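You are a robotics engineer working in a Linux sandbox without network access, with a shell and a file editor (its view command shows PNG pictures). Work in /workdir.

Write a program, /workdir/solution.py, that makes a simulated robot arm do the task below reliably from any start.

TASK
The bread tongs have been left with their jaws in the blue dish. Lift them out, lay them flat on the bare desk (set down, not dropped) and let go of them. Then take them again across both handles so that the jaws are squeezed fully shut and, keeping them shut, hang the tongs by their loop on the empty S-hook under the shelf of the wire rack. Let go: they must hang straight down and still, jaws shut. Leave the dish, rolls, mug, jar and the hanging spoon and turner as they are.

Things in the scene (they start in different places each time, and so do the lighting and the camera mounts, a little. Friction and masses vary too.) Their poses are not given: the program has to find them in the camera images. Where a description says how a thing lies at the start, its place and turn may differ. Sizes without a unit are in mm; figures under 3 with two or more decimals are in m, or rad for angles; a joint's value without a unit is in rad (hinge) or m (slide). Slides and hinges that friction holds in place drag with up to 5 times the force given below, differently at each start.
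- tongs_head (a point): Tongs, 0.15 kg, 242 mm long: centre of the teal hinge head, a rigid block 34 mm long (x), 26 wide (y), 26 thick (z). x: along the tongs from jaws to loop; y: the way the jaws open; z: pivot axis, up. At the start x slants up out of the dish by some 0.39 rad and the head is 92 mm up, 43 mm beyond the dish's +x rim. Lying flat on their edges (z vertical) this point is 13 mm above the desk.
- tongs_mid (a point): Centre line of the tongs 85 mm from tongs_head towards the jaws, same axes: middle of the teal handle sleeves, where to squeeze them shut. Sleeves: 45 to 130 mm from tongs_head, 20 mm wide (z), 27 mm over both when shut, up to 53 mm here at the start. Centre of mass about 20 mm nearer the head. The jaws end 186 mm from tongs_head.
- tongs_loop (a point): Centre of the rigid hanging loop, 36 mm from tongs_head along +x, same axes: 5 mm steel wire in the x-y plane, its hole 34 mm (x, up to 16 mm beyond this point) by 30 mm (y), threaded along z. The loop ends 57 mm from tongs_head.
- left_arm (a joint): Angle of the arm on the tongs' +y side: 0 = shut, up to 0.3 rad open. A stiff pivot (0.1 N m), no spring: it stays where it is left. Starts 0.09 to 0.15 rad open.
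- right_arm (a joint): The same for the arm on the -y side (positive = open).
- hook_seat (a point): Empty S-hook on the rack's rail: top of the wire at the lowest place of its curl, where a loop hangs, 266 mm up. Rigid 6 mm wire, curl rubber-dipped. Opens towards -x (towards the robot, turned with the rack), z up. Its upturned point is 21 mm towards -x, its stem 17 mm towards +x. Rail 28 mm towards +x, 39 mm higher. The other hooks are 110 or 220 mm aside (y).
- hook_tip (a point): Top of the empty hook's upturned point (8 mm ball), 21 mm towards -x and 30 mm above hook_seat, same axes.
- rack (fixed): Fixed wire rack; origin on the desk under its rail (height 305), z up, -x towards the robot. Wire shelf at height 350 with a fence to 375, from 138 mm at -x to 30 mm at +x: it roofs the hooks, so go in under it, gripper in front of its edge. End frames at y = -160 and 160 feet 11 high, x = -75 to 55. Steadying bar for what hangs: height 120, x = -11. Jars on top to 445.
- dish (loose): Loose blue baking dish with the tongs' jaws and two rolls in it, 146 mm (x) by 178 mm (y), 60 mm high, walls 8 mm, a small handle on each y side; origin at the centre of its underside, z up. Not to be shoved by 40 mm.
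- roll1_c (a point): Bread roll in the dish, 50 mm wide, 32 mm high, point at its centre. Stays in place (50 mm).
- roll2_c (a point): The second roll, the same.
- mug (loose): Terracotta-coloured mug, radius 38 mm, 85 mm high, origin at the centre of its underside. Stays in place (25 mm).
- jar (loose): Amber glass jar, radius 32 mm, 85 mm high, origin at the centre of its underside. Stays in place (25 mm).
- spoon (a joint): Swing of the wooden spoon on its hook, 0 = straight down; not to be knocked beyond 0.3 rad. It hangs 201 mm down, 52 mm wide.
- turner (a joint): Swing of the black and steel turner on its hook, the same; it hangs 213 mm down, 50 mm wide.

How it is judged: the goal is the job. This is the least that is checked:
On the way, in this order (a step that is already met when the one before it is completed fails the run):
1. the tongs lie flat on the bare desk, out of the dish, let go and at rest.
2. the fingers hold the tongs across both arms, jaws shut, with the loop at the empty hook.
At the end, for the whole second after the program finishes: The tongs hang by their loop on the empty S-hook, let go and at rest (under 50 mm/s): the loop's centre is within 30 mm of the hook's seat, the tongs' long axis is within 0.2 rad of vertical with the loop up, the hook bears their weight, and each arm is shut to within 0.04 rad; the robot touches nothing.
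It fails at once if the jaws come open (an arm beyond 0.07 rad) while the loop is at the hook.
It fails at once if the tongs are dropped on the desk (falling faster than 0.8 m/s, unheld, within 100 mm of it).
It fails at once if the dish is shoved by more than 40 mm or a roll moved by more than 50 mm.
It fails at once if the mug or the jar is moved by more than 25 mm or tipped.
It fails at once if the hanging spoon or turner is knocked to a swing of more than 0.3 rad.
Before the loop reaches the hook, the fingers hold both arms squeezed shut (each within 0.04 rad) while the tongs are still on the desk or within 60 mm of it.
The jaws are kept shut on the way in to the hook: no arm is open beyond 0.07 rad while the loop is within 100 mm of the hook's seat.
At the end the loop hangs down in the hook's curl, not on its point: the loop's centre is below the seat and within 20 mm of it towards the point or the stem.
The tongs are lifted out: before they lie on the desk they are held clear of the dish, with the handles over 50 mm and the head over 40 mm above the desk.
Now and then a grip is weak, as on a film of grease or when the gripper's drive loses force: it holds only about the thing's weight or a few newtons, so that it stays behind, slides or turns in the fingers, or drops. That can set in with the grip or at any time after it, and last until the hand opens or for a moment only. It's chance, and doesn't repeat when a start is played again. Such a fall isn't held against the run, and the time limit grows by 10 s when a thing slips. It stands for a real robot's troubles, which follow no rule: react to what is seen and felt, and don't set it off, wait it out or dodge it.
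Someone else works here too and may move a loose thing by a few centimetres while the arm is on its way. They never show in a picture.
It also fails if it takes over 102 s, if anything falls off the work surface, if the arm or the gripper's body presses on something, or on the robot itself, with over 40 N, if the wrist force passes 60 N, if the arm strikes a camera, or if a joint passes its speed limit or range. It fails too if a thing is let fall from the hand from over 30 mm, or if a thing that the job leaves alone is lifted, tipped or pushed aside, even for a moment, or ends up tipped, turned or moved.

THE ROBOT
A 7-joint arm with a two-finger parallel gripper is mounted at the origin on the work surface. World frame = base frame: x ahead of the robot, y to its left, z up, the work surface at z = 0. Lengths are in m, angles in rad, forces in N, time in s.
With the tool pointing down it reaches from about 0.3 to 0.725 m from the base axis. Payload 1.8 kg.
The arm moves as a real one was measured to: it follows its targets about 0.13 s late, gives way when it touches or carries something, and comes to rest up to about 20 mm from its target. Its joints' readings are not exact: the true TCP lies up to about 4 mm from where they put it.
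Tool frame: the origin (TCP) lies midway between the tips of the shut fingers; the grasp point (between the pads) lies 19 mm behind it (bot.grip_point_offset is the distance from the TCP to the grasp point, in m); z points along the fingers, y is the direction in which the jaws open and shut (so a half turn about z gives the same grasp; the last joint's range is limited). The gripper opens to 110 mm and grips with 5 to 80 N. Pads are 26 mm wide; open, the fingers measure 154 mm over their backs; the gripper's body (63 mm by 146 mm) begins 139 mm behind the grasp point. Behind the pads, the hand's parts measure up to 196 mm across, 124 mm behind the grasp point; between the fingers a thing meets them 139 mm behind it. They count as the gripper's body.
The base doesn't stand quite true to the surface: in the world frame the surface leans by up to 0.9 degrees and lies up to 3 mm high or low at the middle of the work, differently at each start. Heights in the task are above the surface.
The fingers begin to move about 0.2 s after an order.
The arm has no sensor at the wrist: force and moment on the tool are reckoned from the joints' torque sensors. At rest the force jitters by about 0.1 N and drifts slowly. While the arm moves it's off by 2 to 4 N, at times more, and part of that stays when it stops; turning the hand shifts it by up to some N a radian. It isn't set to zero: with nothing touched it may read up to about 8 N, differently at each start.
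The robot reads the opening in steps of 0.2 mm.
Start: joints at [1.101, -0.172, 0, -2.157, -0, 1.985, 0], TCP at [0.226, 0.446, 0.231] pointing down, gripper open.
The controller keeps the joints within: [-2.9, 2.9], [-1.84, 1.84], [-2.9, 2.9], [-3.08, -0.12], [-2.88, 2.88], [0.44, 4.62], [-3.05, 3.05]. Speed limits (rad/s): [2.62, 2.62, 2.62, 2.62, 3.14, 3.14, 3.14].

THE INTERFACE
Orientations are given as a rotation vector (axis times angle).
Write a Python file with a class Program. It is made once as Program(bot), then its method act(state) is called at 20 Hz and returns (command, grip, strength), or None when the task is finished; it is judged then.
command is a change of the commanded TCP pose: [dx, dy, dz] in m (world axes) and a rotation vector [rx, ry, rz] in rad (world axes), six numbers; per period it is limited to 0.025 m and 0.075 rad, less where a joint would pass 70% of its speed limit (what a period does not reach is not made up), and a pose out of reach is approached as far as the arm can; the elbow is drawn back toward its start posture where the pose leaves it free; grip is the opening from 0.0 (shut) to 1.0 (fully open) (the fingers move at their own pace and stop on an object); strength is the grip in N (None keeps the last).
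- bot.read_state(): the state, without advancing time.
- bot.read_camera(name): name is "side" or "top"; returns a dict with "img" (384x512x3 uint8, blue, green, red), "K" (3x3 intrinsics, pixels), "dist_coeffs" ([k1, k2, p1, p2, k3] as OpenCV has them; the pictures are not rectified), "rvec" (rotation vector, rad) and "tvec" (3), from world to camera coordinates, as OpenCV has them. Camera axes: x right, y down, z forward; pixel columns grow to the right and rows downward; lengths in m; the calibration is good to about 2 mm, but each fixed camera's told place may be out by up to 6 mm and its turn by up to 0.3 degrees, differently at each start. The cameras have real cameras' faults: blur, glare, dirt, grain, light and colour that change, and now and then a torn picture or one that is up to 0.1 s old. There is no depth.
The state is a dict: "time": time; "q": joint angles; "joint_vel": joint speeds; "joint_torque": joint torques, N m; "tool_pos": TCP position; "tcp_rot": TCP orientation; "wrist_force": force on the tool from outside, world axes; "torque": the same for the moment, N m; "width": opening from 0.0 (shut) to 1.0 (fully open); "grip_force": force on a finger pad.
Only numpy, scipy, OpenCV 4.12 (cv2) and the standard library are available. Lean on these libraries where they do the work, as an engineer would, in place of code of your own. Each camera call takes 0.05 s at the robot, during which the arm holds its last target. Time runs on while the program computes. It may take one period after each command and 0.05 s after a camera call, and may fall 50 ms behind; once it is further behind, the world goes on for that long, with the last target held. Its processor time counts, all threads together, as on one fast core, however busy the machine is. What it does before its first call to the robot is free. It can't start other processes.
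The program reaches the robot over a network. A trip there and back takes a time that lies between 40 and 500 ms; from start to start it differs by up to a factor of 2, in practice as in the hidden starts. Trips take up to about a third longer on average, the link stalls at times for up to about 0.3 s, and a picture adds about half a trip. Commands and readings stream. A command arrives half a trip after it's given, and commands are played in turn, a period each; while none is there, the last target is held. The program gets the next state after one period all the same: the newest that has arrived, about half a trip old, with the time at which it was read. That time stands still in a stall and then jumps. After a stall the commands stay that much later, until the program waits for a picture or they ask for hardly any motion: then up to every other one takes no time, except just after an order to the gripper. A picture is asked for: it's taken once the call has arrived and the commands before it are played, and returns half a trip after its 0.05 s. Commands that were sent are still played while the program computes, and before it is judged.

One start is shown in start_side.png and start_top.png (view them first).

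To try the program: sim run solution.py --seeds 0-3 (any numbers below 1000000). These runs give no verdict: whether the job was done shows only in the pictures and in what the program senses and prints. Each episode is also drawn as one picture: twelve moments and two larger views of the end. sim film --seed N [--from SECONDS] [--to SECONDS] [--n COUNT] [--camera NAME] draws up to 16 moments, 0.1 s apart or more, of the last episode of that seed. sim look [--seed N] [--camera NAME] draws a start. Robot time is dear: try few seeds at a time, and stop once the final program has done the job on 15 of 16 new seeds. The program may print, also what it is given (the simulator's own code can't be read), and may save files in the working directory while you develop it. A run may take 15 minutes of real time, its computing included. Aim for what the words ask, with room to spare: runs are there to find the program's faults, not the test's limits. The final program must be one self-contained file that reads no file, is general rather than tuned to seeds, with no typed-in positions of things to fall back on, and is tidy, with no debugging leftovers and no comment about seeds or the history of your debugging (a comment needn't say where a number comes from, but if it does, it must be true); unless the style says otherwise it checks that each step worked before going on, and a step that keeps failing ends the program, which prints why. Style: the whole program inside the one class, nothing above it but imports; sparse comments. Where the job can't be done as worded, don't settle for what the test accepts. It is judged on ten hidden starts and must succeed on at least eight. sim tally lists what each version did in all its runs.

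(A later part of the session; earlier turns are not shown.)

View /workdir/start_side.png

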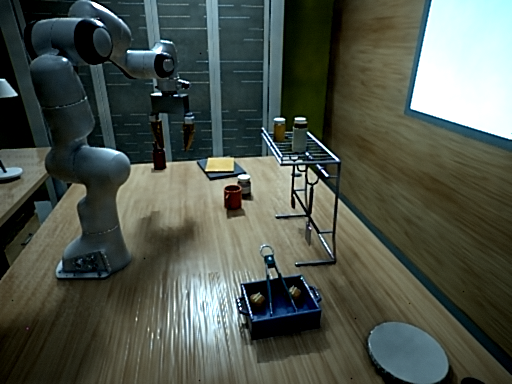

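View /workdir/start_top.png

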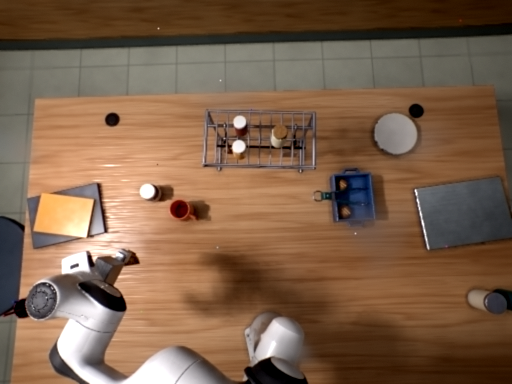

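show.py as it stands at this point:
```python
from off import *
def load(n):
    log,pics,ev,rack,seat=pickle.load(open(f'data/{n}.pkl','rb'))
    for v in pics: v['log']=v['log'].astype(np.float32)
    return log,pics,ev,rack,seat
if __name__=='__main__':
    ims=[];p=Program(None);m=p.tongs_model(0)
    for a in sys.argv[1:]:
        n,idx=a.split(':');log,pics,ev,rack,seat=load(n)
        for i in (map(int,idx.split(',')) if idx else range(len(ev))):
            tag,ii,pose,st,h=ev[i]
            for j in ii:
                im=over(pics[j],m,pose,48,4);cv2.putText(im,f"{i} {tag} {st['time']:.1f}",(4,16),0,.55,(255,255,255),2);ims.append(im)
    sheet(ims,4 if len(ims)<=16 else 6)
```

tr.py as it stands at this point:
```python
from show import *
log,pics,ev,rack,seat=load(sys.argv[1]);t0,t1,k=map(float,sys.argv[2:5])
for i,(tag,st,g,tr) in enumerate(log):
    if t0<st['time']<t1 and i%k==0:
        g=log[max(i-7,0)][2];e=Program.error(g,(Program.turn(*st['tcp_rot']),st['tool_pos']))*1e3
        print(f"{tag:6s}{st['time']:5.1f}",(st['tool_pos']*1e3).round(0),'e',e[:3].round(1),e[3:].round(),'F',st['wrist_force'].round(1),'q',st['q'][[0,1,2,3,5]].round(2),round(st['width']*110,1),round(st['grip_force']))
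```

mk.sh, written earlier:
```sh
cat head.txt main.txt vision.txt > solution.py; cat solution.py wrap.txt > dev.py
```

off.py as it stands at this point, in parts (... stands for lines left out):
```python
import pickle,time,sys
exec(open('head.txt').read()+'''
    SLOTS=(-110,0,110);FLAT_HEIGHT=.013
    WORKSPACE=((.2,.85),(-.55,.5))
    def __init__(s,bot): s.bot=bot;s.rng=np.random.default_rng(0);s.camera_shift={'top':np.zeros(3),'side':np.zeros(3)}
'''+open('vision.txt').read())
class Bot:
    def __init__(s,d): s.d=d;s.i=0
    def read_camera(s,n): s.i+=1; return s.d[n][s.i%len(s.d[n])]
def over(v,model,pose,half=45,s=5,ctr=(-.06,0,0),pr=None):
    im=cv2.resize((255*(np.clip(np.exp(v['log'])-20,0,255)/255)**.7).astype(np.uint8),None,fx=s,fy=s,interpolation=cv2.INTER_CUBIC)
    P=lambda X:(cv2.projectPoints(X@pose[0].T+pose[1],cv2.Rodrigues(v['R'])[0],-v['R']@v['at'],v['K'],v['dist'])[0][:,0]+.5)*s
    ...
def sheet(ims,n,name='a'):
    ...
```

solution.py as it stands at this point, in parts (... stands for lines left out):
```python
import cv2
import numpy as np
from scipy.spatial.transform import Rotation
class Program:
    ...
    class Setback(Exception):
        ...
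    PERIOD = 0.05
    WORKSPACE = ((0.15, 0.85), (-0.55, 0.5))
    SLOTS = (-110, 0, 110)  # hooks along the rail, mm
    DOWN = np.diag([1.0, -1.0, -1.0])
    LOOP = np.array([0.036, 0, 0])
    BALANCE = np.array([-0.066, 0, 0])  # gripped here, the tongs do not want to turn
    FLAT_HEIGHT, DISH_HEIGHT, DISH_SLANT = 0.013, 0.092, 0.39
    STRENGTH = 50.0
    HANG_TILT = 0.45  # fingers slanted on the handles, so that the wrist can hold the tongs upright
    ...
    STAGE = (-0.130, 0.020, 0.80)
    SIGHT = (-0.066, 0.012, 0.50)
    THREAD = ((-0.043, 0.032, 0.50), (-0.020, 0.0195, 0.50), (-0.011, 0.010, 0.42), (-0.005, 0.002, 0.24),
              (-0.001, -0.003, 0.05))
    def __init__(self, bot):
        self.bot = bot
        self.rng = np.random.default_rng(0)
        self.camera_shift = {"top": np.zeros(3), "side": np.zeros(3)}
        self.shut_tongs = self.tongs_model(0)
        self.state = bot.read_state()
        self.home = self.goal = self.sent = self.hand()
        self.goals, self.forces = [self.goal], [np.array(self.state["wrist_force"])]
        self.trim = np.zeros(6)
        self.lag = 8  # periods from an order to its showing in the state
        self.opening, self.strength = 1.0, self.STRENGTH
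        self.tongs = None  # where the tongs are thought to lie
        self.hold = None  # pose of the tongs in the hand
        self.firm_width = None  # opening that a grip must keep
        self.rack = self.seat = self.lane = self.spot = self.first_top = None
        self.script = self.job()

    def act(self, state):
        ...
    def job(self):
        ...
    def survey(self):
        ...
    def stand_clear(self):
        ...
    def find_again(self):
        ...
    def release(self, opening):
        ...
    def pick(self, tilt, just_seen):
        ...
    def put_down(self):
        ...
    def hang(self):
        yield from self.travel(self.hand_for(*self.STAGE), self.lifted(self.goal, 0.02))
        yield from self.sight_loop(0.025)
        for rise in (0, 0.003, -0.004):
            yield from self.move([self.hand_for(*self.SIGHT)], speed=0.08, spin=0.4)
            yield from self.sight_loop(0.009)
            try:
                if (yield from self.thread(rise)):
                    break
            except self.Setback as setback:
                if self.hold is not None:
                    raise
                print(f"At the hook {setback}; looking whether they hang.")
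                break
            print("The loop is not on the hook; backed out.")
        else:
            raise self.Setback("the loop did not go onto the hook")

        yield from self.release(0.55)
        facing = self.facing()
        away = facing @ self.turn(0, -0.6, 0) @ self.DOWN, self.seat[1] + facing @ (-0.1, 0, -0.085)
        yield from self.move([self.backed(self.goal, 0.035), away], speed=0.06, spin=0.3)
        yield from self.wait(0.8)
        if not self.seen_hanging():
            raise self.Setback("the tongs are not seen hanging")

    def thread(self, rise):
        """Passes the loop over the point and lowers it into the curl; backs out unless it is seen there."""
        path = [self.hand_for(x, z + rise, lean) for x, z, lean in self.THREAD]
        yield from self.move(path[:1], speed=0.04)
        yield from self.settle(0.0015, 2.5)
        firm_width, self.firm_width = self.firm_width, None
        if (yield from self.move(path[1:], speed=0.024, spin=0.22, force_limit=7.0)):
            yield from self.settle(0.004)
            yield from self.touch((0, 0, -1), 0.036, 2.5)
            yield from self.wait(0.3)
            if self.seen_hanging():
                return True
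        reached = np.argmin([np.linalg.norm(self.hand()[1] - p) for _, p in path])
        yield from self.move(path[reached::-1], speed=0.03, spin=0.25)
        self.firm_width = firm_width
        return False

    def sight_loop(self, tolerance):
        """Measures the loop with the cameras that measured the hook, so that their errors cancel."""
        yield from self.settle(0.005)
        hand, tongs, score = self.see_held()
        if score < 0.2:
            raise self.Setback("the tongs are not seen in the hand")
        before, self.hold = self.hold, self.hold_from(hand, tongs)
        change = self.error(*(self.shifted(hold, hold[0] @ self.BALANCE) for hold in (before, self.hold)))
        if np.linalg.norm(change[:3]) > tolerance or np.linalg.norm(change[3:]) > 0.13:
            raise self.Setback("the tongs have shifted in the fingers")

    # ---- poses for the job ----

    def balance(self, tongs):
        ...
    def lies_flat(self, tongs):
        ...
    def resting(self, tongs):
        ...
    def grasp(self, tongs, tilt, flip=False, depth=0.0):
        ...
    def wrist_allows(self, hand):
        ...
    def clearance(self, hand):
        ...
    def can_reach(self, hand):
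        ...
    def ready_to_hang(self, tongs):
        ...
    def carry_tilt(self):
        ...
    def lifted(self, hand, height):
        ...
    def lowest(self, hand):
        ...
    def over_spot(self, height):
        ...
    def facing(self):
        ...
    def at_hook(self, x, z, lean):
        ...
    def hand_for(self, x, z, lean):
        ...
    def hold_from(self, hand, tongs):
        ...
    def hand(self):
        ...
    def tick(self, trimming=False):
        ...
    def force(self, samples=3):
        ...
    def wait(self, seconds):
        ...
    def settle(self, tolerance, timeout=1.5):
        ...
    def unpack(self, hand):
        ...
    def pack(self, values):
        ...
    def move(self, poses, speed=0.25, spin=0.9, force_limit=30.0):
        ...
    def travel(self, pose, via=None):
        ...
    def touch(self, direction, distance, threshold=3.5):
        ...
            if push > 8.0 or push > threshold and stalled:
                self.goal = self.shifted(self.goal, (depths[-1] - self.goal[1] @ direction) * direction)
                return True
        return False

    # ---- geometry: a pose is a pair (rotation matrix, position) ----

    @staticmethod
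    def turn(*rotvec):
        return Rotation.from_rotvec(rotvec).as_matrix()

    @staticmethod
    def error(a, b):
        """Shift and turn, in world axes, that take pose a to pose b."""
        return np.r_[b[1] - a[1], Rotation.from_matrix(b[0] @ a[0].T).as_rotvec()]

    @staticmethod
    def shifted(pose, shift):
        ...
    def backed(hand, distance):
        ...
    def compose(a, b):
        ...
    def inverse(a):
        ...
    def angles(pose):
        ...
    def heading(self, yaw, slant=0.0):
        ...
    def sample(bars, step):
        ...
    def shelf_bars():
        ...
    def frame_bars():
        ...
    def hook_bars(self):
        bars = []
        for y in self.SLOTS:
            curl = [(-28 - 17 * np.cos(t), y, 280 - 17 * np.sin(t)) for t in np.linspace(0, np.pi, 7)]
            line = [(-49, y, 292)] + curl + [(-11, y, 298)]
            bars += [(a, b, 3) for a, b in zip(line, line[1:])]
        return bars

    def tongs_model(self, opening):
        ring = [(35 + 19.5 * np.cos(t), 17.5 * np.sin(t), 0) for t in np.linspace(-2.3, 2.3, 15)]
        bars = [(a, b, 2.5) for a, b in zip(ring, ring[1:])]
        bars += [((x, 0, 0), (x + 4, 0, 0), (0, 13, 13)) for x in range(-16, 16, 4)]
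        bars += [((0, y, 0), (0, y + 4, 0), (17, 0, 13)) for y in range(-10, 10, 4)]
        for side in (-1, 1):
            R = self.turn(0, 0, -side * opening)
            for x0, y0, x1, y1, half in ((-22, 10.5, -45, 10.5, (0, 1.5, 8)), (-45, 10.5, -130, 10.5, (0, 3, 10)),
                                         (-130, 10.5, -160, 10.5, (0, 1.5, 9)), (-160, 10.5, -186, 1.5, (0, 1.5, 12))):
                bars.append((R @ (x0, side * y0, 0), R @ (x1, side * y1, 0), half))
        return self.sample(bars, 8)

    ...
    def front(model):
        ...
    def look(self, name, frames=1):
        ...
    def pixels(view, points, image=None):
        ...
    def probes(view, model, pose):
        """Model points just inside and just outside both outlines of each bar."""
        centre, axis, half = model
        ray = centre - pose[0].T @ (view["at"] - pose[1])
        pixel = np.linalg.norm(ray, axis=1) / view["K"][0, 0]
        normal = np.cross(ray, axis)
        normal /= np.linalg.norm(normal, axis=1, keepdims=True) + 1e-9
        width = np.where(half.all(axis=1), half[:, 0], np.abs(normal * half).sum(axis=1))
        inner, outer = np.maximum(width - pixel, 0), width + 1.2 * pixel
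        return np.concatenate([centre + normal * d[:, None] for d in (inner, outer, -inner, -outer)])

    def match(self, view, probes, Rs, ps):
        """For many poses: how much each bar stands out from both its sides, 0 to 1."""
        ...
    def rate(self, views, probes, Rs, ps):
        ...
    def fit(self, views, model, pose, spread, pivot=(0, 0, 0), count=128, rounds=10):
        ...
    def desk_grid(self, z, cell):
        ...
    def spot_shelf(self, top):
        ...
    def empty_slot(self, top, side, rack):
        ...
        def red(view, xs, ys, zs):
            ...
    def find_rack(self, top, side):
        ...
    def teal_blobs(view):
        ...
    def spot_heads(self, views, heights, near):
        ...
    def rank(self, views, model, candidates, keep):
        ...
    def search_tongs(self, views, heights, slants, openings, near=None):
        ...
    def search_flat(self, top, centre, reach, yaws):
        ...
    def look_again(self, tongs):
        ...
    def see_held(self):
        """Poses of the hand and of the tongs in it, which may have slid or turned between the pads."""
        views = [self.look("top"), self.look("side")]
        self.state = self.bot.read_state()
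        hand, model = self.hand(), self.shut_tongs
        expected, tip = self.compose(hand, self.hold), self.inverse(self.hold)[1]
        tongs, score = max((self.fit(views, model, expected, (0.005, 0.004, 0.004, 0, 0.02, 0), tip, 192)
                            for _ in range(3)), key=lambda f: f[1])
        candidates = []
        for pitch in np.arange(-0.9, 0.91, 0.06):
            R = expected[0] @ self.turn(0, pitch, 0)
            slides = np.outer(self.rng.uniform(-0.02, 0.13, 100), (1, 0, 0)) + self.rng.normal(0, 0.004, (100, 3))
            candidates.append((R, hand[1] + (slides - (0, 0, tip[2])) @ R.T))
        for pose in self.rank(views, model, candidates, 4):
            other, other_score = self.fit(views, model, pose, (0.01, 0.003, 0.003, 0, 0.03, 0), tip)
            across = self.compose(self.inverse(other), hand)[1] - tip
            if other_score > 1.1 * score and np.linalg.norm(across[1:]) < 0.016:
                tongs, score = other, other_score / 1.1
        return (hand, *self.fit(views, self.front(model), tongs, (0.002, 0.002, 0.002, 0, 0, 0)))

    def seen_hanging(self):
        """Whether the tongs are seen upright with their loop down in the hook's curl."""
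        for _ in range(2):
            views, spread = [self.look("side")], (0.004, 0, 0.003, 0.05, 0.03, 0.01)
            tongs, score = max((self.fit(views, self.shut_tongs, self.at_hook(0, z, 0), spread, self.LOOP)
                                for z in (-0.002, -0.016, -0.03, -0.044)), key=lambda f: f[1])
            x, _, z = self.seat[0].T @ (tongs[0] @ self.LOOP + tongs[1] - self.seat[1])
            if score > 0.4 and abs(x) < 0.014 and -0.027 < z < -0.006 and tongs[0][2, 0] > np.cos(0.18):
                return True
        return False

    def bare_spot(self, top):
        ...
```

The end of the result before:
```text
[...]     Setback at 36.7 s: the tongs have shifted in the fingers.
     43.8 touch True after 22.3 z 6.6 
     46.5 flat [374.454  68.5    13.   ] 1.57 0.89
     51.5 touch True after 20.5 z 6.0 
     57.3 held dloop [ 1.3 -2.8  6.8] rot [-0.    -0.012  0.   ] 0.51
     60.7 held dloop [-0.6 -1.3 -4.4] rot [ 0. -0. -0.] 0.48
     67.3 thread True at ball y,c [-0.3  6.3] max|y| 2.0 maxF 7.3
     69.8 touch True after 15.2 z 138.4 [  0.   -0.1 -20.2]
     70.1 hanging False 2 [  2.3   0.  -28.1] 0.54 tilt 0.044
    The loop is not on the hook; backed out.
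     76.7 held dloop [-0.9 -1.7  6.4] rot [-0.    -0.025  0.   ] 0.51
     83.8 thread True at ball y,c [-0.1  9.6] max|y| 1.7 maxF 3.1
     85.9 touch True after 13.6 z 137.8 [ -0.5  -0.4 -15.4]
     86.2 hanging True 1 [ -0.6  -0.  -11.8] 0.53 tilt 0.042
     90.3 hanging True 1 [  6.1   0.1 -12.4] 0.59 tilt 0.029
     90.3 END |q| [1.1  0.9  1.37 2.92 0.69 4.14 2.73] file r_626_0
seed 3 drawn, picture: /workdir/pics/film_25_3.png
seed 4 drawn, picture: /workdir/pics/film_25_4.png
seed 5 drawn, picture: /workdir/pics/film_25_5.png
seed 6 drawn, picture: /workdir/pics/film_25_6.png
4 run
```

```bash
cd /workdir; python3 - <<'E'
s=open('vision.txt').read()
s=s.replace('''    @staticmethod
    def front(model):''','''    def upright_model(self):
        """Shut tongs plus the ends of head, sleeve and jaws that show when they stand before the rack."""
        ends = np.array([(x, y, z) for x, y in ((17, 13), (-17, -13), (-45, -12), (-130, -13), (-186, 0))
                         for z in (-7, -4, -1, 2, 5)]) / 1e3
        return tuple(np.concatenate(parts) for parts in zip(self.tongs_model(0), (ends, 0 * ends, 0 * ends)))

    @staticmethod
    def front(model):''')
s=s.replace('''        inner, outer = np.maximum(width - pixel, 0), width + 1.2 * pixel
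        return np.concatenate([centre + normal * d[:, None] for d in (inner, outer, -inner, -outer)])''','''        inner, outer = np.maximum(width - pixel, 0), width + 1.2 * pixel
        end = ~axis.any(axis=1)
        normal[end] = (1, 0, 0)
        offsets = np.where(end, np.outer((-1, 1, -1, 1), pixel), (inner, outer, -inner, -outer))
        return np.concatenate([centre + normal * d[:, None] for d in offsets])''').replace("both outlines of each bar.","both outlines of each bar, and to either side of each end.")
open('vision.txt','w').write(s)
E
cat > o9.py <<'E'
from show import *
p=Program(None);m0=p.tongs_model(0);m=p.upright_model();LOOP=np.array([.036,0,0]);ims=[]
for n in('r_642_69','r_651_77','r_618_145','r_601_71','r_628_208','r_664_124','r_626_0'):
    log,pics,ev,rack,seat=load(n);prev='';print(n)
    for tag,ii,pose,st,h1 in ev:
        vs=[pics[i] for i in ii]
        if tag=='held' and pose[0][2,0]>.5:
            if pose[0][2,0]<.78: h=h1
            e=p.compose((p.turn(*st['tcp_rot']),st['tool_pos']),h);lp=lambda t:(e[0].T@(t[0]@LOOP+t[1]-e[0]@LOOP-e[1])*1e3).round(1)
            a,s=max((p.fit(vs,m,e,(.005,.004,.004,0,.02,0),(-.07,0,0),192) for _ in range(3)),key=lambda f:f[1])
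            b,s2=p.fit(vs,p.front(m),a,(.0015,.0015,.0015,0,0,0))
            print('  stage' if pose[0][2,0]<.78 else '  sight',lp(pose),'|',lp(a),round(s,2),lp(b),round(s2,2))
            if n in('r_601_71','r_626_0') and pose[0][2,0]>.78 and st['time']<40: ims+=[over(v,m,a,40,5) for v in vs]
        if tag=='hang':
            R=seat[0]@p.heading(0,np.pi/2)
            t,s=max((p.fit(vs,m,(R,seat[1]+seat[0]@(0,0,z)-R@LOOP),(.004,0,.003,.05,.03,.01),LOOP) for z in(-.002,-.016,-.03,-.044)),key=lambda f:f[1])
            L=lambda t:(seat[0].T@(t[0]@LOOP+t[1]-seat[1])*1e3).round(1)
            print('     hang',L(pose),L(t),round(s,2))
            if n in('r_628_208','r_664_124','r_626_0','r_601_71'): ims.append(over(vs[0],m,t,40,5))
sheet(ims,5)
E
python3 o9.py; python3 tr.py r_628_208 21 28 8
```

View /workdir/pics/a.png

```text
r_642_69
  stage [ 3.4  1.2 -0.8] | [ 4.   0.7 -0.2] 0.27 [ 3.8  0.8 -0.4] 0.35
  sight [ 3.8 -4.1  1.9] | [ 4.1 -3.2  1.5] 0.32 [ 4.  -4.   1.8] 0.34
     hang [  1.6  -1.5 -19.8] [  1.8   0.  -19.5] 0.64
r_651_77
  stage [10.2 -1.9  5. ] | [9.7 0.1 4.1] 0.42 [ 9.5 -0.4  4.2] 0.58
  sight [ 9.4 -2.6  3.9] | [10.4 -3.1  4.3] 0.47 [10.  -2.6  4.4] 0.55
     hang [  1.5   0.7 -16.7] [  4.    0.  -13.6] 0.63
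r_618_145
  stage [1.  2.1 5.5] | [0.8 3.7 4.7] 0.34 [0.7 3.7 4.7] 0.49
  sight [ 2.6 -1.1  6.4] | [ 2.9 -0.   5.8] 0.46 [ 3.1 -0.4  6.8] 0.51
     hang [  4.5   0.2 -18.9] [  5.2   0.  -19.1] 0.6
r_601_71
  stage [11.3 -6.9  5. ] | [11.7 -6.2  4.5] 0.42 [11.6 -6.8  5.1] 0.54
  sight [ 7.1 -7.   1.2] | [12.6 -7.6  5.5] 0.46 [10.1 -7.6  3.5] 0.47
  sight [15.9 -7.2  8.7] | [15.  -7.4  8.5] 0.48 [16.  -7.3  8.7] 0.49
  stage [11.  -6.4  4.8] | [11.7 -6.2  4.7] 0.42 [11.1 -6.2  4.8] 0.54
  sight [ 9.7 -7.3  3.5] | [10.7 -7.3  4.2] 0.44 [ 9.7 -7.3  3.5] 0.48
     hang [  2.6  -0.3 -18.2] [  2.9   0.  -18.1] 0.57
     hang [  2.5  -0.3 -12.4] [  1.6   0.  -13.6] 0.58
r_628_208
  stage [ 4.6 -5.4  8. ] | [ 4.1 -4.9  7.9] 0.4 [ 4.6 -4.7  7.9] 0.46
  sight [ 4.8 -7.6  7.4] | [ 5.8 -7.8  8.2] 0.47 [ 5.5 -6.3  8.1] 0.49
     hang [ 3.7 -0.  -6.3] [ 2.6 -0.  -4. ] 0.6
     hang [ 1.8 -0.  -7.3] [ 4.9 -0.  -8.6] 0.66
r_664_124
  stage [ 6.2 -1.2  8.8] | [ 6.1 -1.   9. ] 0.37 [ 5.9 -0.3  8.5] 0.48
  sight [ 5.1 -3.5  8.1] | [ 6.4 -4.3  8.5] 0.37 [ 5.3 -3.3  8. ] 0.38
     hang [ 3.   0.5 -9.8] [  1.9   0.  -14.4] 0.59
     hang [  1.1   0.2 -20.3] [  2.9   0.  -10.8] 0.61
r_626_0
  stage [ 2.3 -2.8  3.7] | [ 7.6 -2.7 11.9] 0.39 [ 6.9 -2.4 12. ] 0.48
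  sight [-4.7  5.2  0.3] | [ 7.  -5.   6.4] 0.37 [ 6.9 -5.1  6.8] 0.45
  stage [ 5.5 -2.8  4.1] | [ 6.7 -3.2  3.5] 0.38 [ 6.4 -2.8  3.1] 0.49
  sight [ 1.4 -4.1  2.4] | [ 8.7 -5.9  6.2] 0.38 [ 7.6 -4.9  3.8] 0.46
     hang [  2.3   0.  -28.1] [ -0.9   0.  -15.7] 0.54
  sight [ 6.4 -5.9  6.5] | [ 8.1 -6.8  7.5] 0.39 [ 8.6 -6.7  7.5] 0.5
     hang [ -0.6  -0.  -11.8] [ -0.4   0.  -12.9] 0.57
     hang [  6.1   0.1 -12.4] [  6.6   0.  -13.3] 0.59
touch  21.2 [370.  -0.   7.] e [ 1.7 -0.3  2.9] [-1. -1. -1.] F [-0.1  3.8  0.5] q [-0.2  -0.16  0.21 -2.82  2.66] 24.2 50
       21.6 [373.  -1.   7.] e [ 4.1 -0.6  8.4] [-3. -7. -1.] F [-0.6  3.6  3.6] q [-0.18 -0.16  0.19 -2.82  2.67] 24.2 50
       22.0 [373.  -0.   7.] e [ 4.3 -0.1  0.1] [ 0. -8. -2.] F [ 0.4  4.1 -0.8] q [-0.16 -0.16  0.18 -2.82  2.67] 24.2 50
       22.4 [373.  -0.   7.] e [ 4.4 -0.   0.2] [ 0. -8. -1.] F [0.8 4.5 0.6] q [-0.15 -0.16  0.16 -2.82  2.67] 60.5 0
       22.8 [372.   0.   8.] e [ 3.9  0.3 -5. ] [ 1. -6. -1.] F [ 0.6  4.3 -0.7] q [-0.14 -0.16  0.15 -2.82  2.67] 60.5 0
       23.2 [374.  -0.  44.] e [  5.1  -0.3 -11.7] [-2.  1. -0.] F [0.9 3.  0.2] q [-0.12 -0.26  0.13 -2.79  2.53] 60.5 0
       23.6 [373.   1.  55.] e [ 4.6  0.4 -2.9] [ -2.  -4. -13.] F [1.7 2.7 0.1] q [-0.1  -0.3   0.12 -2.79  2.5 ] 60.5 0
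       24.0 [369.  11.  58.] e [ 0.9  1.5 -4.4] [  1.  -1. -45.] F [ 0.1  3.1 -0.5] q [-0.04 -0.31  0.11 -2.79  2.48] 60.5 0
       24.4 [367.  20.  63.] e [-1.2  1.9 -4.6] [  3.  -4. -46.] F [-0.9  4.  -1.6] q [ 0.03 -0.32  0.1  -2.78  2.45] 60.5 0
       24.8 [367.  29.  69.] e [-1.8  2.1 -4.1] [  4.  -6. -46.] F [-0.1  3.4 -1.3] q [ 0.09 -0.32  0.1  -2.77  2.41] 60.5 0
       25.2 [366.  38.  76.] e [-2.9  1.9 -2.3] [  5. -11. -45.] F [-1.3  3.1 -1.2] q [ 0.15 -0.32  0.09 -2.74  2.36] 60.5 0
       25.6 [364.  46.  84.] e [-4.4  1.3  0.6] [  7. -18. -44.] F [-2.1  2.4 -0.8] q [ 0.21 -0.32  0.09 -2.72  2.31] 60.5 0
       26.0 [362.  54.  92.] e [-6.   0.4  3.5] [ 10. -25. -43.] F [-1.9  1.6 -0.5] q [ 0.27 -0.32  0.09 -2.69  2.26] 60.5 0
       26.4 [362.  63.  97.] e [-6.5  0.1  2.9] [ 13. -25. -44.] F [-3.2  0.6 -1.1] q [ 0.32 -0.29  0.09 -2.66  2.2 ] 60.5 0
       26.8 [362.  72. 101.] e [-6.7 -0.3  2.5] [ 16. -24. -44.] F [-1.5  0.2 -0. ] q [ 0.38 -0.25  0.09 -2.61  2.15] 60.5 0
       27.2 [362.  79. 105.] e [-6.4  0.5  1.9] [ 17. -23. -44.] F [-0.   0.3  1.1] q [ 0.42 -0.22  0.09 -2.57  2.1 ] 60.5 0
       27.9 [363.  79. 104.] e [-5.2  0.4  1.4] [ 11. -12. -22.] F [-1.1 -0.   1.5] q [ 0.42 -0.21  0.09 -2.56  2.09] 60.5 0
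```

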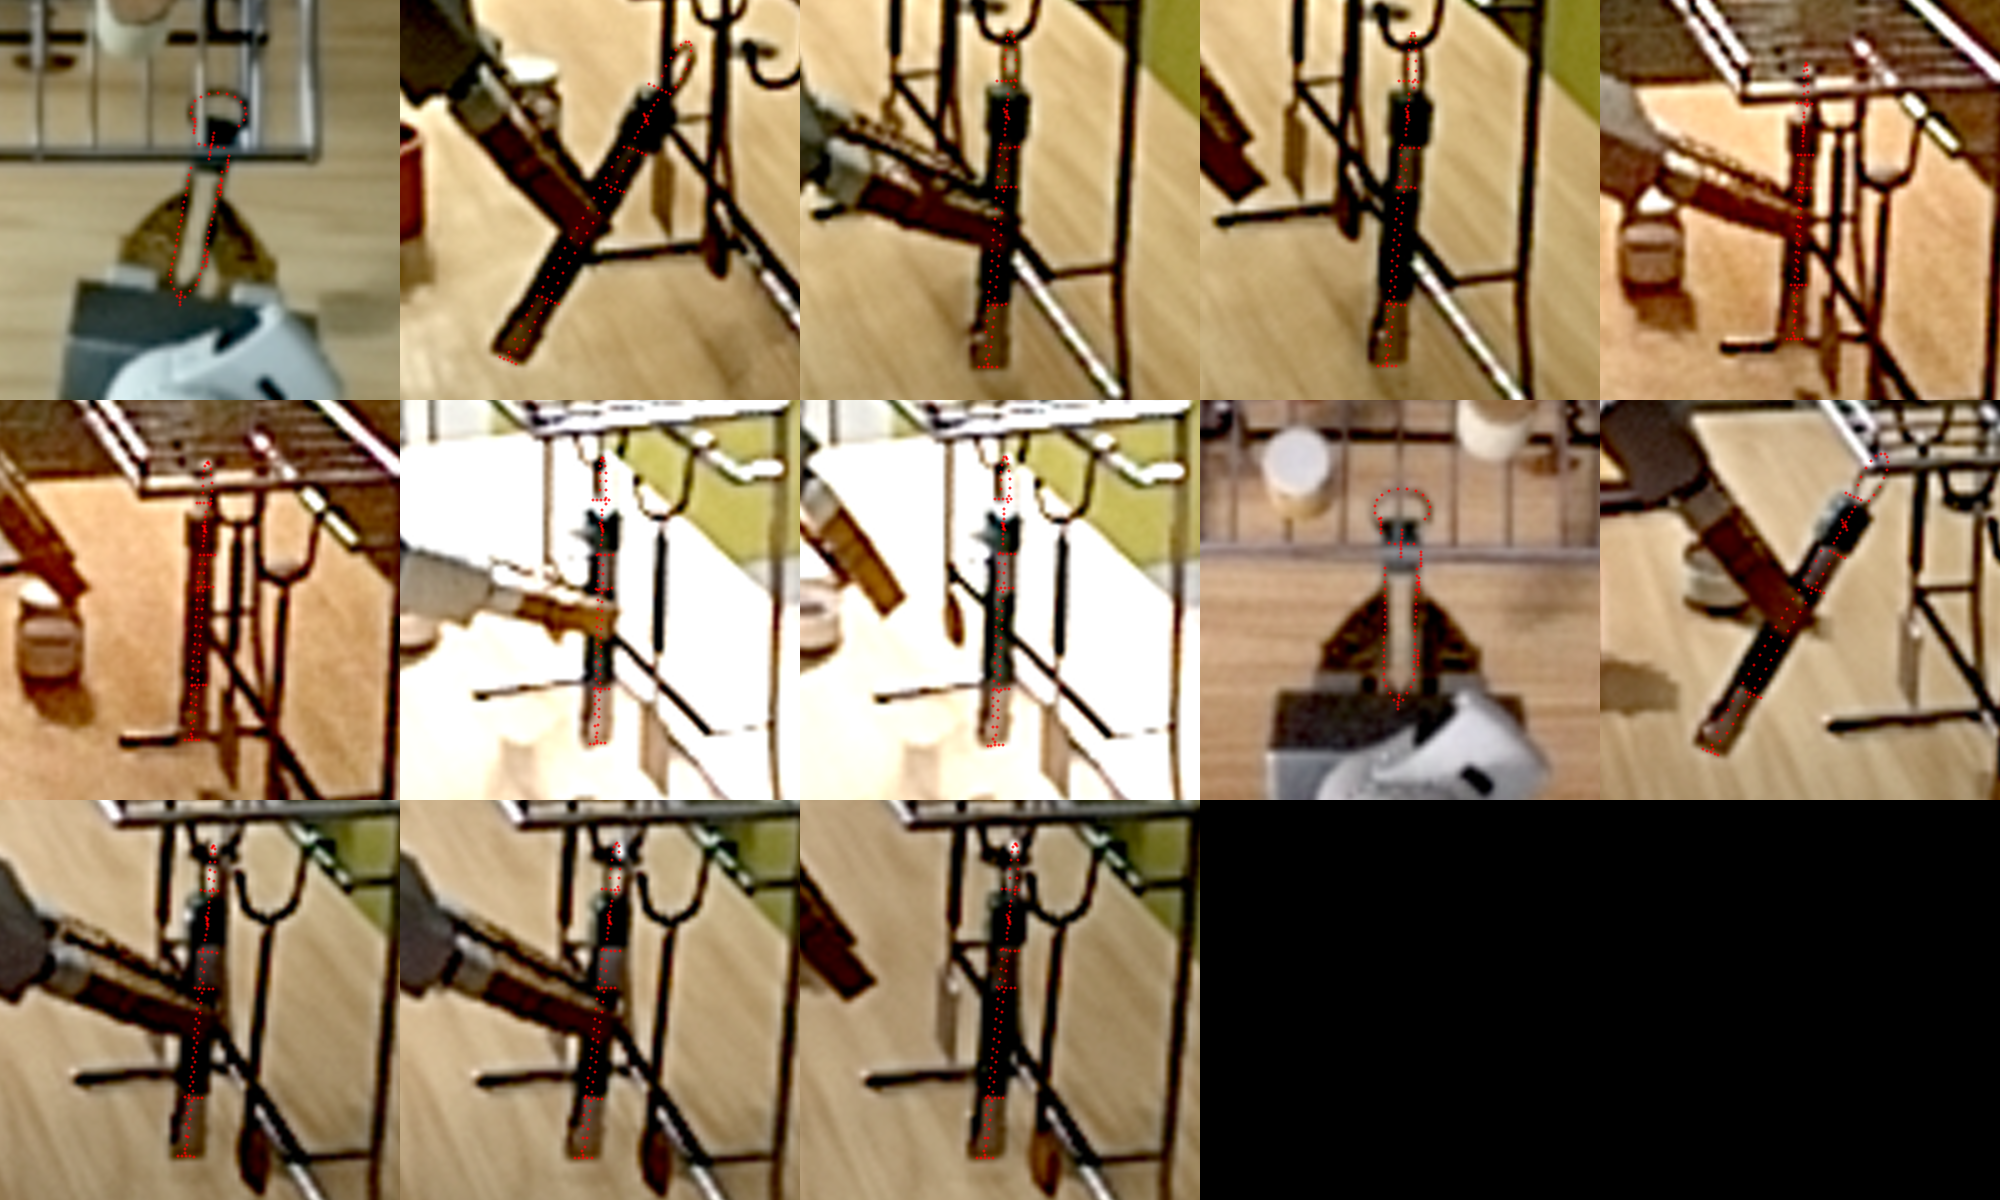

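```bash
cd /workdir; python3 - <<'E'
s=open('vision.txt').read()
s=s.replace('''    def tongs_model(self, opening):
        ring = [(35 + 19.5 * np.cos(t), 17.5 * np.sin(t), 0) for t in np.linspace(-2.3, 2.3, 15)]
        bars = [(a, b, 2.5) for a, b in zip(ring, ring[1:])]
        bars += [((x, 0, 0), (x + 4, 0, 0), (0, 13, 13)) for x in range(-16, 16, 4)]
        bars += [(''','''    @staticmethod
    def head_bars():
        ring = [(35 + 19.5 * np.cos(t), 17.5 * np.sin(t), 0) for t in np.linspace(-2.3, 2.3, 15)]
        bars = [(a, b, 2.5) for a, b in zip(ring, ring[1:])]
        return bars + [((x, 0, 0), (x + 4, 0, 0), (0, 13, 13)) for x in range(-16, 16, 4)]

    def tongs_model(self, opening):
        bars = self.head_bars() + [(''')
s=s.replace('''        """Shut tongs plus the ends of head, sleeve and jaws that show when they stand before the rack."""
''','''        """Shut tongs as one outline, with the ends of head, sleeve and jaws that show before the rack."""
        body = [((x0, 0, 0), (x1, 0, 0), (0, y, z))
                for x0, x1, y, z in ((-20, -45, 12, 8), (-45, -130, 13.5, 10), (-130, -165, 12, 9), (-165, -184, 6, 12))]
''').replace("        return tuple(np.concatenate(parts) for parts in zip(self.tongs_model(0), (ends","        outline = self.sample(self.head_bars() + body, 8)\n        return tuple(np.concatenate(parts) for parts in zip(outline, (ends")
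open('vision.txt','w').write(s)
E
cat > o10.py <<'E'
from show import *
p=Program(None);m=p.upright_model();body=tuple(a[:-25] for a in m);ends=tuple(a[-25:] for a in m);A=[];ds=np.arange(-8,8.1,1)
for n in('r_642_69','r_651_77','r_618_145','r_601_71','r_628_208','r_664_124','r_626_0'):
    log,pics,ev,rack,seat=load(n)
    for tag,ii,pose,st,h1 in ev:
        if tag=='held' and .5<pose[0][2,0]<.78:
            vs=[pics[i] for i in ii];a,s=p.fit(vs,body,pose,(.002,.002,.002,0,.01,0),(-.07,0,0),192)
            A.append(p.match(vs[1],p.probes(vs[1],ends,a),np.array([a[0]]*len(ds)),a[1]+np.outer(ds/1e3,a[0][:,0])).reshape(-1,5,5).mean(2))
print(ds);print((np.mean(A,0).T*100).round())
E
python3 o10.py; python3 o9.py
```

View /workdir/pics/a.png

```text
[-8. -7. -6. -5. -4. -3. -2. -1.  0.  1.  2.  3.  4.  5.  6.  7.  8.]
[[56. 63. 68. 69. 70. 72. 70. 67. 64. 61. 58. 52. 46. 42. 37. 32. 31.]
 [27. 29. 27. 26. 25. 25. 30. 35. 43. 53. 61. 65. 66. 64. 60. 52. 43.]
 [39. 38. 35. 35. 37. 37. 42. 46. 49. 49. 50. 49. 45. 40. 34. 31. 29.]
 [18. 19. 21. 25. 30. 38. 46. 54. 60. 62. 64. 62. 58. 53. 45. 35. 27.]
 [27. 29. 35. 39. 42. 46. 53. 58. 61. 62. 61. 59. 57. 53. 46. 35. 26.]]
r_642_69
  stage [ 3.4  1.2 -0.8] | [ 3.7  0.9 -0.2] 0.3 [ 3.9  1.7 -0.5] 0.33
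  sight [ 3.8 -4.1  1.9] | [ 4.9 -4.   2.1] 0.33 [ 4.2 -4.   1.8] 0.35
     hang [  1.6  -1.5 -19.8] [  2.2   0.  -15.1] 0.64
r_651_77
  stage [10.2 -1.9  5. ] | [10.2 -1.4  5.2] 0.49 [10.1 -0.6  4.4] 0.6
  sight [ 9.4 -2.6  3.9] | [ 9.7 -2.9  3.2] 0.52 [ 9.8 -2.9  3.1] 0.57
     hang [  1.5   0.7 -16.7] [  5.4   0.  -13.1] 0.64
r_618_145
  stage [1.  2.1 5.5] | [0.4 2.2 6.2] 0.39 [0.6 3.9 5.2] 0.48
  sight [ 2.6 -1.1  6.4] | [ 3.1 -0.2  6.2] 0.51 [ 3.3 -0.6  6.2] 0.55
     hang [  4.5   0.2 -18.9] [ -0.3  -0.  -15.5] 0.65
r_601_71
  stage [11.3 -6.9  5. ] | [11.4 -5.1  4.4] 0.48 [12.1 -7.7  4.6] 0.56
  sight [ 7.1 -7.   1.2] | [12.6 -7.7  3.6] 0.45 [10.3 -7.6  3.9] 0.48
  sight [15.9 -7.2  8.7] | [14.5 -6.9  7.6] 0.48 [14.6 -7.4  7.6] 0.52
  stage [11.  -6.4  4.8] | [11.7 -6.3  4.7] 0.48 [11.7 -6.2  4.6] 0.56
  sight [ 9.7 -7.3  3.5] | [ 9.5 -6.1  2.2] 0.44 [10.3 -7.1  3.4] 0.47
     hang [  2.6  -0.3 -18.2] [  2.9   0.  -22. ] 0.58
     hang [  2.5  -0.3 -12.4] [  3.6   0.  -14.6] 0.63
r_628_208
  stage [ 4.6 -5.4  8. ] | [ 5.4 -5.7  8.4] 0.44 [ 4.7 -4.8  8.1] 0.44
  sight [ 4.8 -7.6  7.4] | [ 9.8 -8.8  8.4] 0.5 [ 9.3 -7.   7.9] 0.48
     hang [ 3.7 -0.  -6.3] [ 4.5 -0.  -8.5] 0.6
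     hang [ 1.8 -0.  -7.3] [ 3.5  0.  -9.1] 0.64
r_664_124
  stage [ 6.2 -1.2  8.8] | [5.4 0.1 7.7] 0.44 [ 5.  -0.1  8. ] 0.51
  sight [ 5.1 -3.5  8.1] | [ 5.9 -4.8  9.2] 0.43 [ 6.  -4.7  9.2] 0.43
     hang [ 3.   0.5 -9.8] [  4.4   0.  -13.4] 0.61
     hang [  1.1   0.2 -20.3] [  4.    0.  -13.4] 0.65
r_626_0
  stage [ 2.3 -2.8  3.7] | [ 6.  -1.9  4.9] 0.42 [ 6.  -2.1  5. ] 0.47
  sight [-4.7  5.2  0.3] | [ 7.3 -6.   6.9] 0.51 [ 6.9 -5.   6.6] 0.49
  stage [ 5.5 -2.8  4.1] | [ 6.5 -2.5  5.8] 0.43 [ 6.6 -2.6  5.8] 0.49
  sight [ 1.4 -4.1  2.4] | [ 8.3 -5.5  5.1] 0.52 [ 8.1 -4.9  4.7] 0.51
     hang [  2.3   0.  -28.1] [ -1.5   0.  -13.1] 0.6
  sight [ 6.4 -5.9  6.5] | [ 8.6 -5.4  7.1] 0.53 [ 8.  -6.1  7.9] 0.53
     hang [ -0.6  -0.  -11.8] [  0.6   0.  -13.2] 0.65
     hang [  6.1   0.1 -12.4] [  3.5   0.  -11.6] 0.64
```

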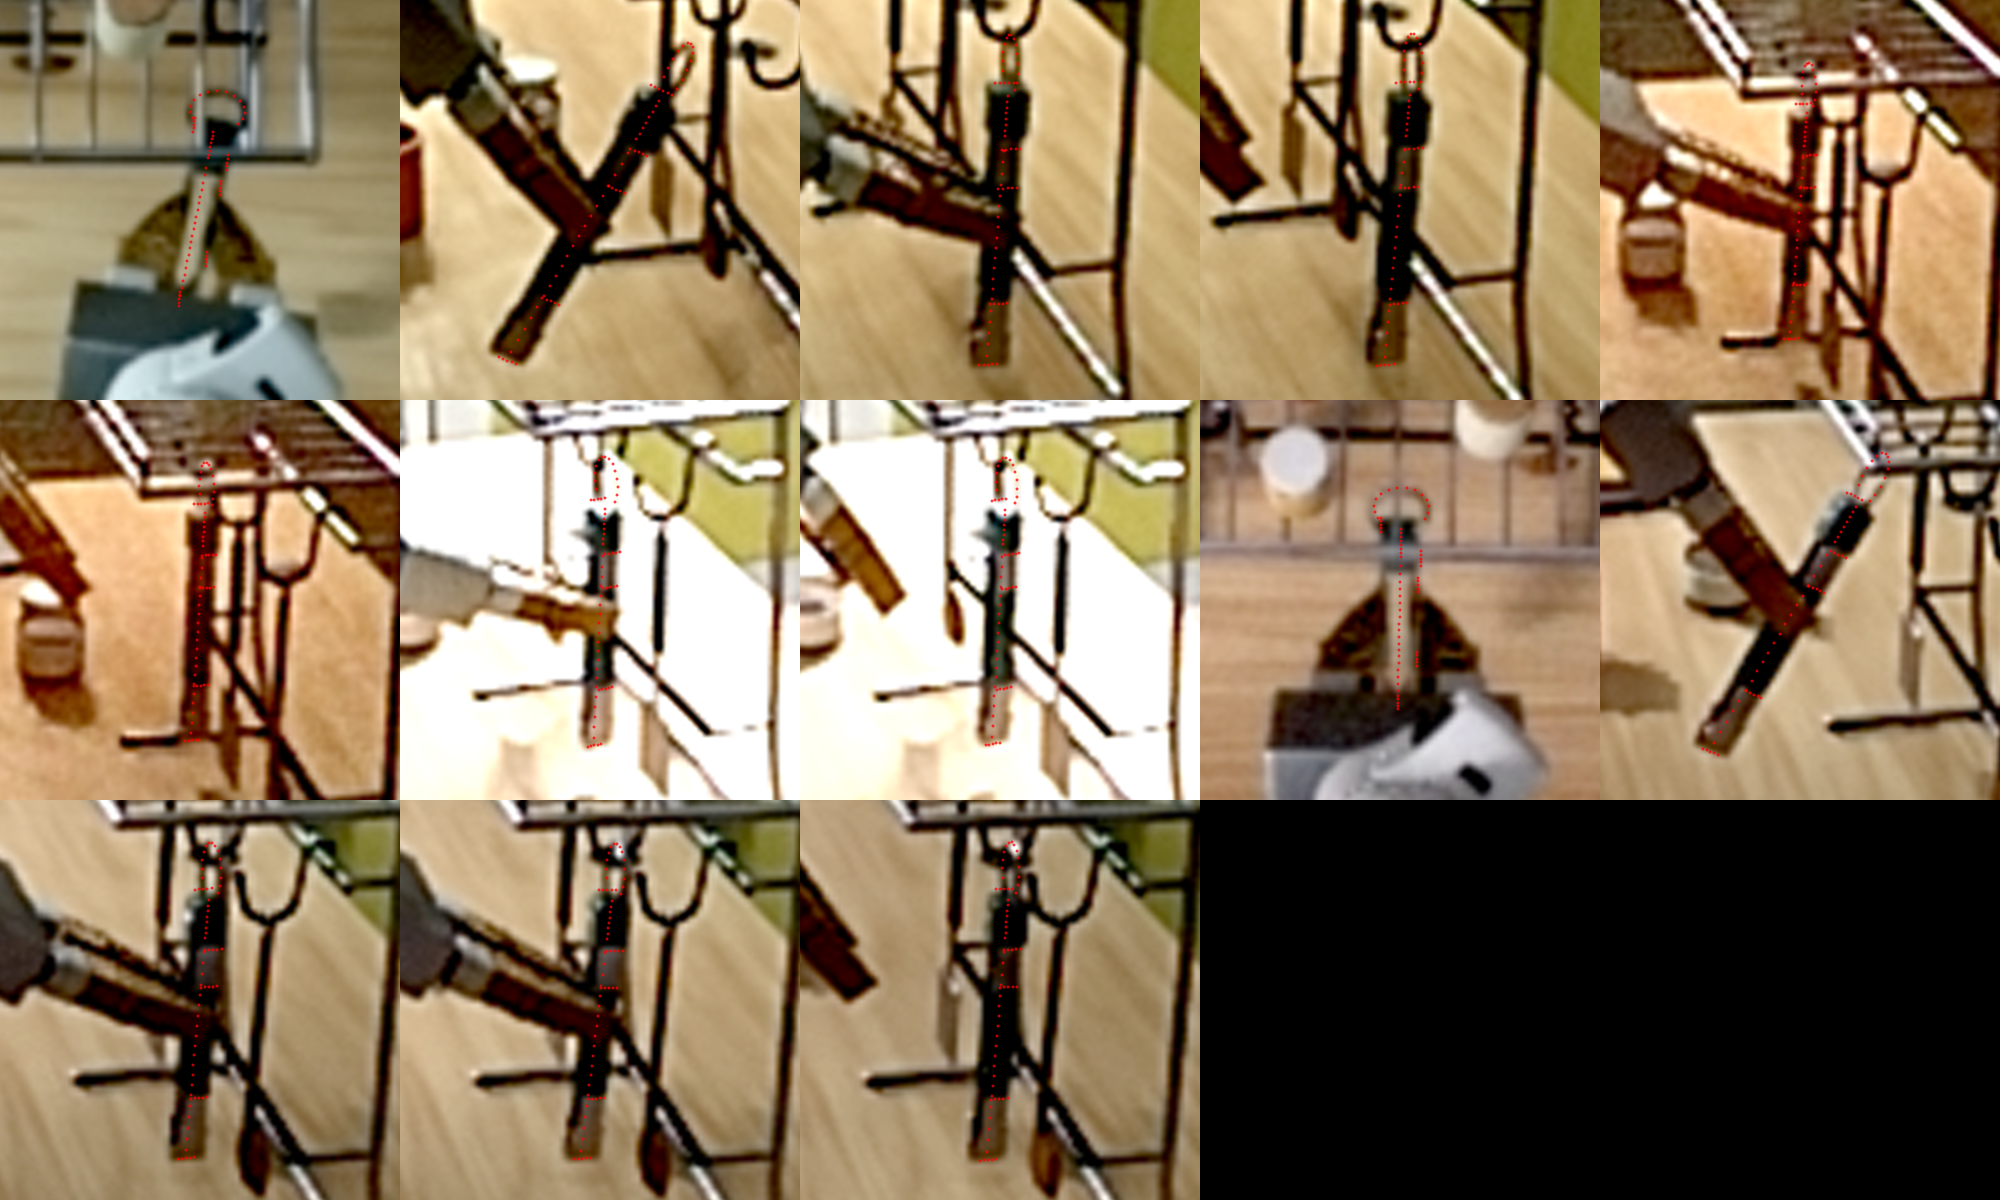

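```bash
cd /workdir; python3 - <<'E'
s=open('vision.txt').read()
s=s.replace("((17, 13), (-17, -13), (-45, -12), (-130, -13), (-186, 0))","((14, 13), (-14, -13), (-44, -12), (-128, -13), (-185, 0))")
s=s.replace("self.shut_tongs","self.upright").replace("-0.027 < z < -0.006","-0.029 < z < -0.002").replace("(0.004, 0, 0.003, 0.05, 0.03, 0.01)","(0.004, 0, 0.003, 0.02, 0.03, 0)").replace("(0.002, 0.002, 0.002, 0, 0, 0)))","(0.0015, 0.0015, 0.0015, 0, 0, 0)))")
open('vision.txt','w').write(s)
s=open('main.txt').read()
s=s.replace("self.shut_tongs = self.tongs_model(0)","self.upright = self.upright_model()")
s=s.replace("self.sight_loop(0.025)","self.sight_loop(0.028, 1.0)").replace("self.sight_loop(0.009)","self.sight_loop(0.012, 0.6)").replace("def sight_loop(self, tolerance):","def sight_loop(self, tolerance, trust):")
s=s.replace('''            raise self.Setback("the tongs have shifted in the fingers")
''','''            raise self.Setback("the tongs have shifted in the fingers")
        R = self.turn(*trust * change[3:]) @ before[0]
        loop = sum(share * (hold[0] @ self.LOOP + hold[1]) for share, hold in ((trust, self.hold), (1 - trust, before)))
        self.hold = R, loop - R @ self.LOOP
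''').replace("spin=0.22, force_limit=7.0","spin=0.22, force_limit=9.0").replace("(0, 0.003, -0.004)","(0, -0.003, 0.003)")
open('main.txt','w').write(s)
E
sh mk.sh; python3 o9.py | grep hang; sim run dev.py --seeds 7-12 | grep -v drawn
```

```text
     hang [  1.6  -1.5 -19.8] [  2.3   0.  -16.6] 0.66
     hang [  1.5   0.7 -16.7] [  0.7   0.  -15.2] 0.7
     hang [  4.5   0.2 -18.9] [  4.3   0.  -19. ] 0.67
     hang [  2.6  -0.3 -18.2] [  2.9   0.  -19. ] 0.61
     hang [  2.5  -0.3 -12.4] [  4.1   0.  -19.6] 0.67
     hang [ 3.7 -0.  -6.3] [  2.9   0.  -12.5] 0.61
     hang [ 1.8 -0.  -7.3] [  3.5   0.  -13.6] 0.64
     hang [ 3.   0.5 -9.8] [  0.4   0.  -16.8] 0.62
     hang [  1.1   0.2 -20.3] [  4.3   0.  -14. ] 0.66
     hang [  2.3   0.  -28.1] [  0.7   0.  -16.3] 0.62
     hang [ -0.6  -0.  -11.8] [  1.1   0.  -13.8] 0.65
     hang [  6.1   0.1 -12.4] [  3.6   0.  -13.7] 0.63
seed 7: ran (56.04 s, 1.94 s of it while the program computed)
  peaks (forces smoothed over 0.04 s; joint_speed as a share of its limit): {'wrist_N': 7.52, 'joint_speed': 0.57}
  printed:
      0.0 search [ 444.61  -178.471   87.615] [ 1.55  -0.375] 0.47
      0.0 seat [ 0.659 -0.084  0.267] yaw -0.16 slot 0 0.95 lag 8 spot [0.399 0.056 0.013]
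      6.7 search [ 445.331 -177.775   86.891] [ 1.549 -0.383] 0.40
     11.9 touch False after 17.3 z 57.8 
     19.9 touch True after 17.9 z 8.2 
     22.7 flat [401.754  51.     13.   ] 1.57 0.82
     28.3 touch True after 24.9 z 2.2 
     34.5 held dloop [-3.  -1.5  7.6] rot [ 0.    -0.004 -0.   ] 0.54
     38.2 held dloop [ 0.5 -2.1  1.7] rot [ 0.    -0.011  0.   ] 0.51
     46.9 thread True at ball y,c [1.4 6.2] max|y| 2.3 maxF 2.5
     49.6 touch True after 11.7 z 138.4 [  0.8  -0.5 -17.4]
     49.9 hanging True 1 [  4.1   0.1 -17.1] 0.66 tilt 0.019
     54.3 hanging True 1 [  4.2   0.2 -14.7] 0.60 tilt 0.014
     54.3 END |q| [1.1  0.75 1.18 2.82 0.72 4.12 2.55] file r_658_83
seed 8: ran (54.28 s, 1.91 s of it while the program computed)
  peaks (forces smoothed over 0.04 s; joint_speed as a share of its limit): {'wrist_N': 5.89, 'joint_speed': 0.4}
  printed:
      0.0 search [ 402.029 -289.164   91.725] [ 1.832 -0.378] 0.40
      0.0 seat [0.659 0.091 0.264] yaw 0.11 slot 1 0.71 lag 7 spot [0.385 0.066 0.013]
      6.6 search [ 404.229 -291.429   82.257] [ 1.851 -0.382] 0.33
     11.3 touch False after 19.0 z 53.2 
     19.5 touch True after 23.0 z 4.1 
     25.4 flat [392.7    70.619  13.   ] 1.52 0.88
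     30.4 touch True after 24.7 z 2.7 
     36.0 held dloop [ 1.7 -7.   9.6] rot [0.    0.002 0.   ] 0.60
     39.4 held dloop [ 0.8 -3.  -1.1] rot [ 0.     0.005 -0.   ] 0.59
     46.0 thread True at ball y,c [-0.8  6. ] max|y| 3.7 maxF 2.1
     48.1 touch True after 9.3 z 136.5 [ -0.2   0.4 -14. ]
     48.4 hanging True 1 [  3.6   0.1 -15.8] 0.68 tilt 0.037
     52.7 hanging True 1 [  4.3   0.1 -11. ] 0.68 tilt 0.033
     52.7 END |q| [1.1  0.71 0.61 2.82 0.66 4.1  1.56] file r_659_90
seed 9: ran (51.66 s, 1.95 s of it while the program computed)
  peaks (forces smoothed over 0.04 s; joint_speed as a share of its limit): {'wrist_N': 6.25, 'joint_speed': 0.56}
  printed:
      0.0 search [ 451.364 -267.15    92.945] [ 1.525 -0.39 ] 0.43
      0.0 seat [0.627 0.17  0.264] yaw 0.16 slot 2 1.71 lag 7 spot [0.362 0.066 0.013]
      6.6 search [ 451.903 -266.888   96.03 ] [ 1.504 -0.384] 0.38
     11.4 touch False after 18.1 z 61.1 
     19.5 touch True after 19.5 z 7.1 
     22.4 flat [362.332  61.006  13.   ] 1.62 0.90
     27.6 touch True after 24.5 z 3.0 
     33.1 held dloop [-0.2 -0.2  9.1] rot [-0.     0.012 -0.   ] 0.45
     36.6 held dloop [ 1.5 -3.4  0.8] rot [-0.    -0.012 -0.   ] 0.51
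     43.8 thread True at ball y,c [1.5 6.3] max|y| 2.3 maxF 2.5
     45.5 touch True after 7.3 z 138.1 [  0.1  -0.1 -12.7]
     45.8 hanging True 1 [  6.4   0.7 -15.7] 0.61 tilt 0.062
     50.0 hanging True 1 [  4.7   0.5 -15. ] 0.60 tilt 0.036
     50.0 END |q| [1.1  0.78 1.16 2.86 0.73 4.11 2.63] file r_627_169
seed 10: ran (56.18 s, 1.9 s of it while the program computed)
  peaks (forces smoothed over 0.04 s; joint_speed as a share of its limit): {'wrist_N': 6.77, 'joint_speed': 0.45}
  printed:
      0.0 search [ 396.063 -275.176   94.675] [ 1.75  -0.384] 0.46
      0.0 seat [0.659 0.062 0.267] yaw -0.10 slot 1 1.24 lag 8 spot [0.386 0.026 0.013]
      6.8 search [ 396.224 -274.572   95.665] [ 1.733 -0.384] 0.39
     11.9 touch False after 18.6 z 60.6 
     19.8 touch True after 17.2 z 9.4 
     25.7 flat [388.436  21.     13.   ] 1.57 0.81
     30.9 touch True after 22.7 z 4.6 
     37.1 held dloop [-1.  -0.2 10.2] rot [ 0.    -0.014 -0.   ] 0.52
     40.8 held dloop [ 0.6 -6.3  2.2] rot [-0.    0.01  0.  ] 0.54
     47.9 thread True at ball y,c [1.5 6. ] max|y| 3.5 maxF 2.2
     49.9 touch True after 11.6 z 137.0 [  1.5   0.5 -15.3]
     50.2 hanging True 1 [  4.2  -0.4 -11.6] 0.60 tilt 0.052
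     54.5 hanging True 1 [  4.9  -0.5 -14.2] 0.65 tilt 0.057
     54.5 END |q| [1.1  0.74 0.62 2.76 2.38 2.96 2.65] file r_659_62
seed 11: ran (55.14 s, 1.83 s of it while the program computed)
  peaks (forces smoothed over 0.04 s; joint_speed as a share of its limit): {'wrist_N': 5.83, 'joint_speed': 0.59}
  printed:
      0.0 search [ 407.212 -201.13    89.811] [ 1.555 -0.39 ] 0.38
      0.0 seat [ 0.635 -0.112  0.267] yaw -0.29 slot 0 1.07 lag 8 spot [0.372 0.066 0.013]
      6.6 search [ 407.73  -201.478   89.802] [ 1.569 -0.382] 0.35
     11.2 touch False after 16.0 z 58.6 
     19.4 touch True after 20.1 z 5.8 
     22.2 flat [374.804  63.378  13.   ] 1.52 0.91
     27.8 touch True after 28.7 z -1.1 
     34.1 held dloop [-2.5 -3.9 11.1] rot [-0.     0.003 -0.   ] 0.41
     37.7 held dloop [ 2.  -3.6  1.6] rot [ 0.     0.018 -0.   ] 0.44
     46.4 thread True at ball y,c [0.9 6.6] max|y| 2.6 maxF 2.6
     48.8 touch True after 11.5 z 135.0 [  0.2   0.1 -17. ]
     49.1 hanging True 1 [ -1.1  -0.1 -17.1] 0.60 tilt 0.010
     53.5 hanging True 1 [ -1.1  -0.1 -16.8] 0.67 tilt 0.007
     53.5 END |q| [1.1  0.82 1.3  2.88 0.69 4.19 2.6 ] file r_634_112
seed 12: ran (58.58 s, 1.85 s of it while the program computed)
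  peaks (forces smoothed over 0.04 s; joint_speed as a share of its limit): {'wrist_N': 7.71, 'joint_speed': 0.45}
  printed:
      0.0 search [ 423.384 -278.397   89.408] [ 1.88  -0.373] 0.40
      0.0 seat [0.624 0.17  0.267] yaw -0.03 slot 2 1.53 lag 7 spot [0.36  0.066 0.013]
      7.2 search [ 422.759 -276.506   94.451] [ 1.871 -0.384] 0.36
     12.0 touch False after 18.8 z 59.4 
     20.6 touch True after 24.5 z 1.3 
     26.4 flat [360.3    63.501  13.   ] 1.55 0.88
     31.6 touch True after 25.6 z 2.0 
     37.5 held dloop [-8.   4.4  0.4] rot [ 0.     0.015 -0.   ] 0.53
     41.0 held dloop [ 0.3 -7.3  2. ] rot [ 0.    -0.002  0.   ] 0.53
     47.9 thread True at ball y,c [-2.5  6.6] max|y| 3.5 maxF 3.1
     52.3 touch False after 13.0 z 144.1 [ -3.4  -1.5 -20.6]
     52.6 hanging True 1 [ -5.7  -0.  -18.3] 0.56 tilt 0.029
     56.9 hanging True 1 [ -5.5  -0.  -16.6] 0.63 tilt 0.024
     56.9 END |q| [1.1  0.81 0.63 2.85 2.44 3.02 2.74] file r_623_170
6 run
```

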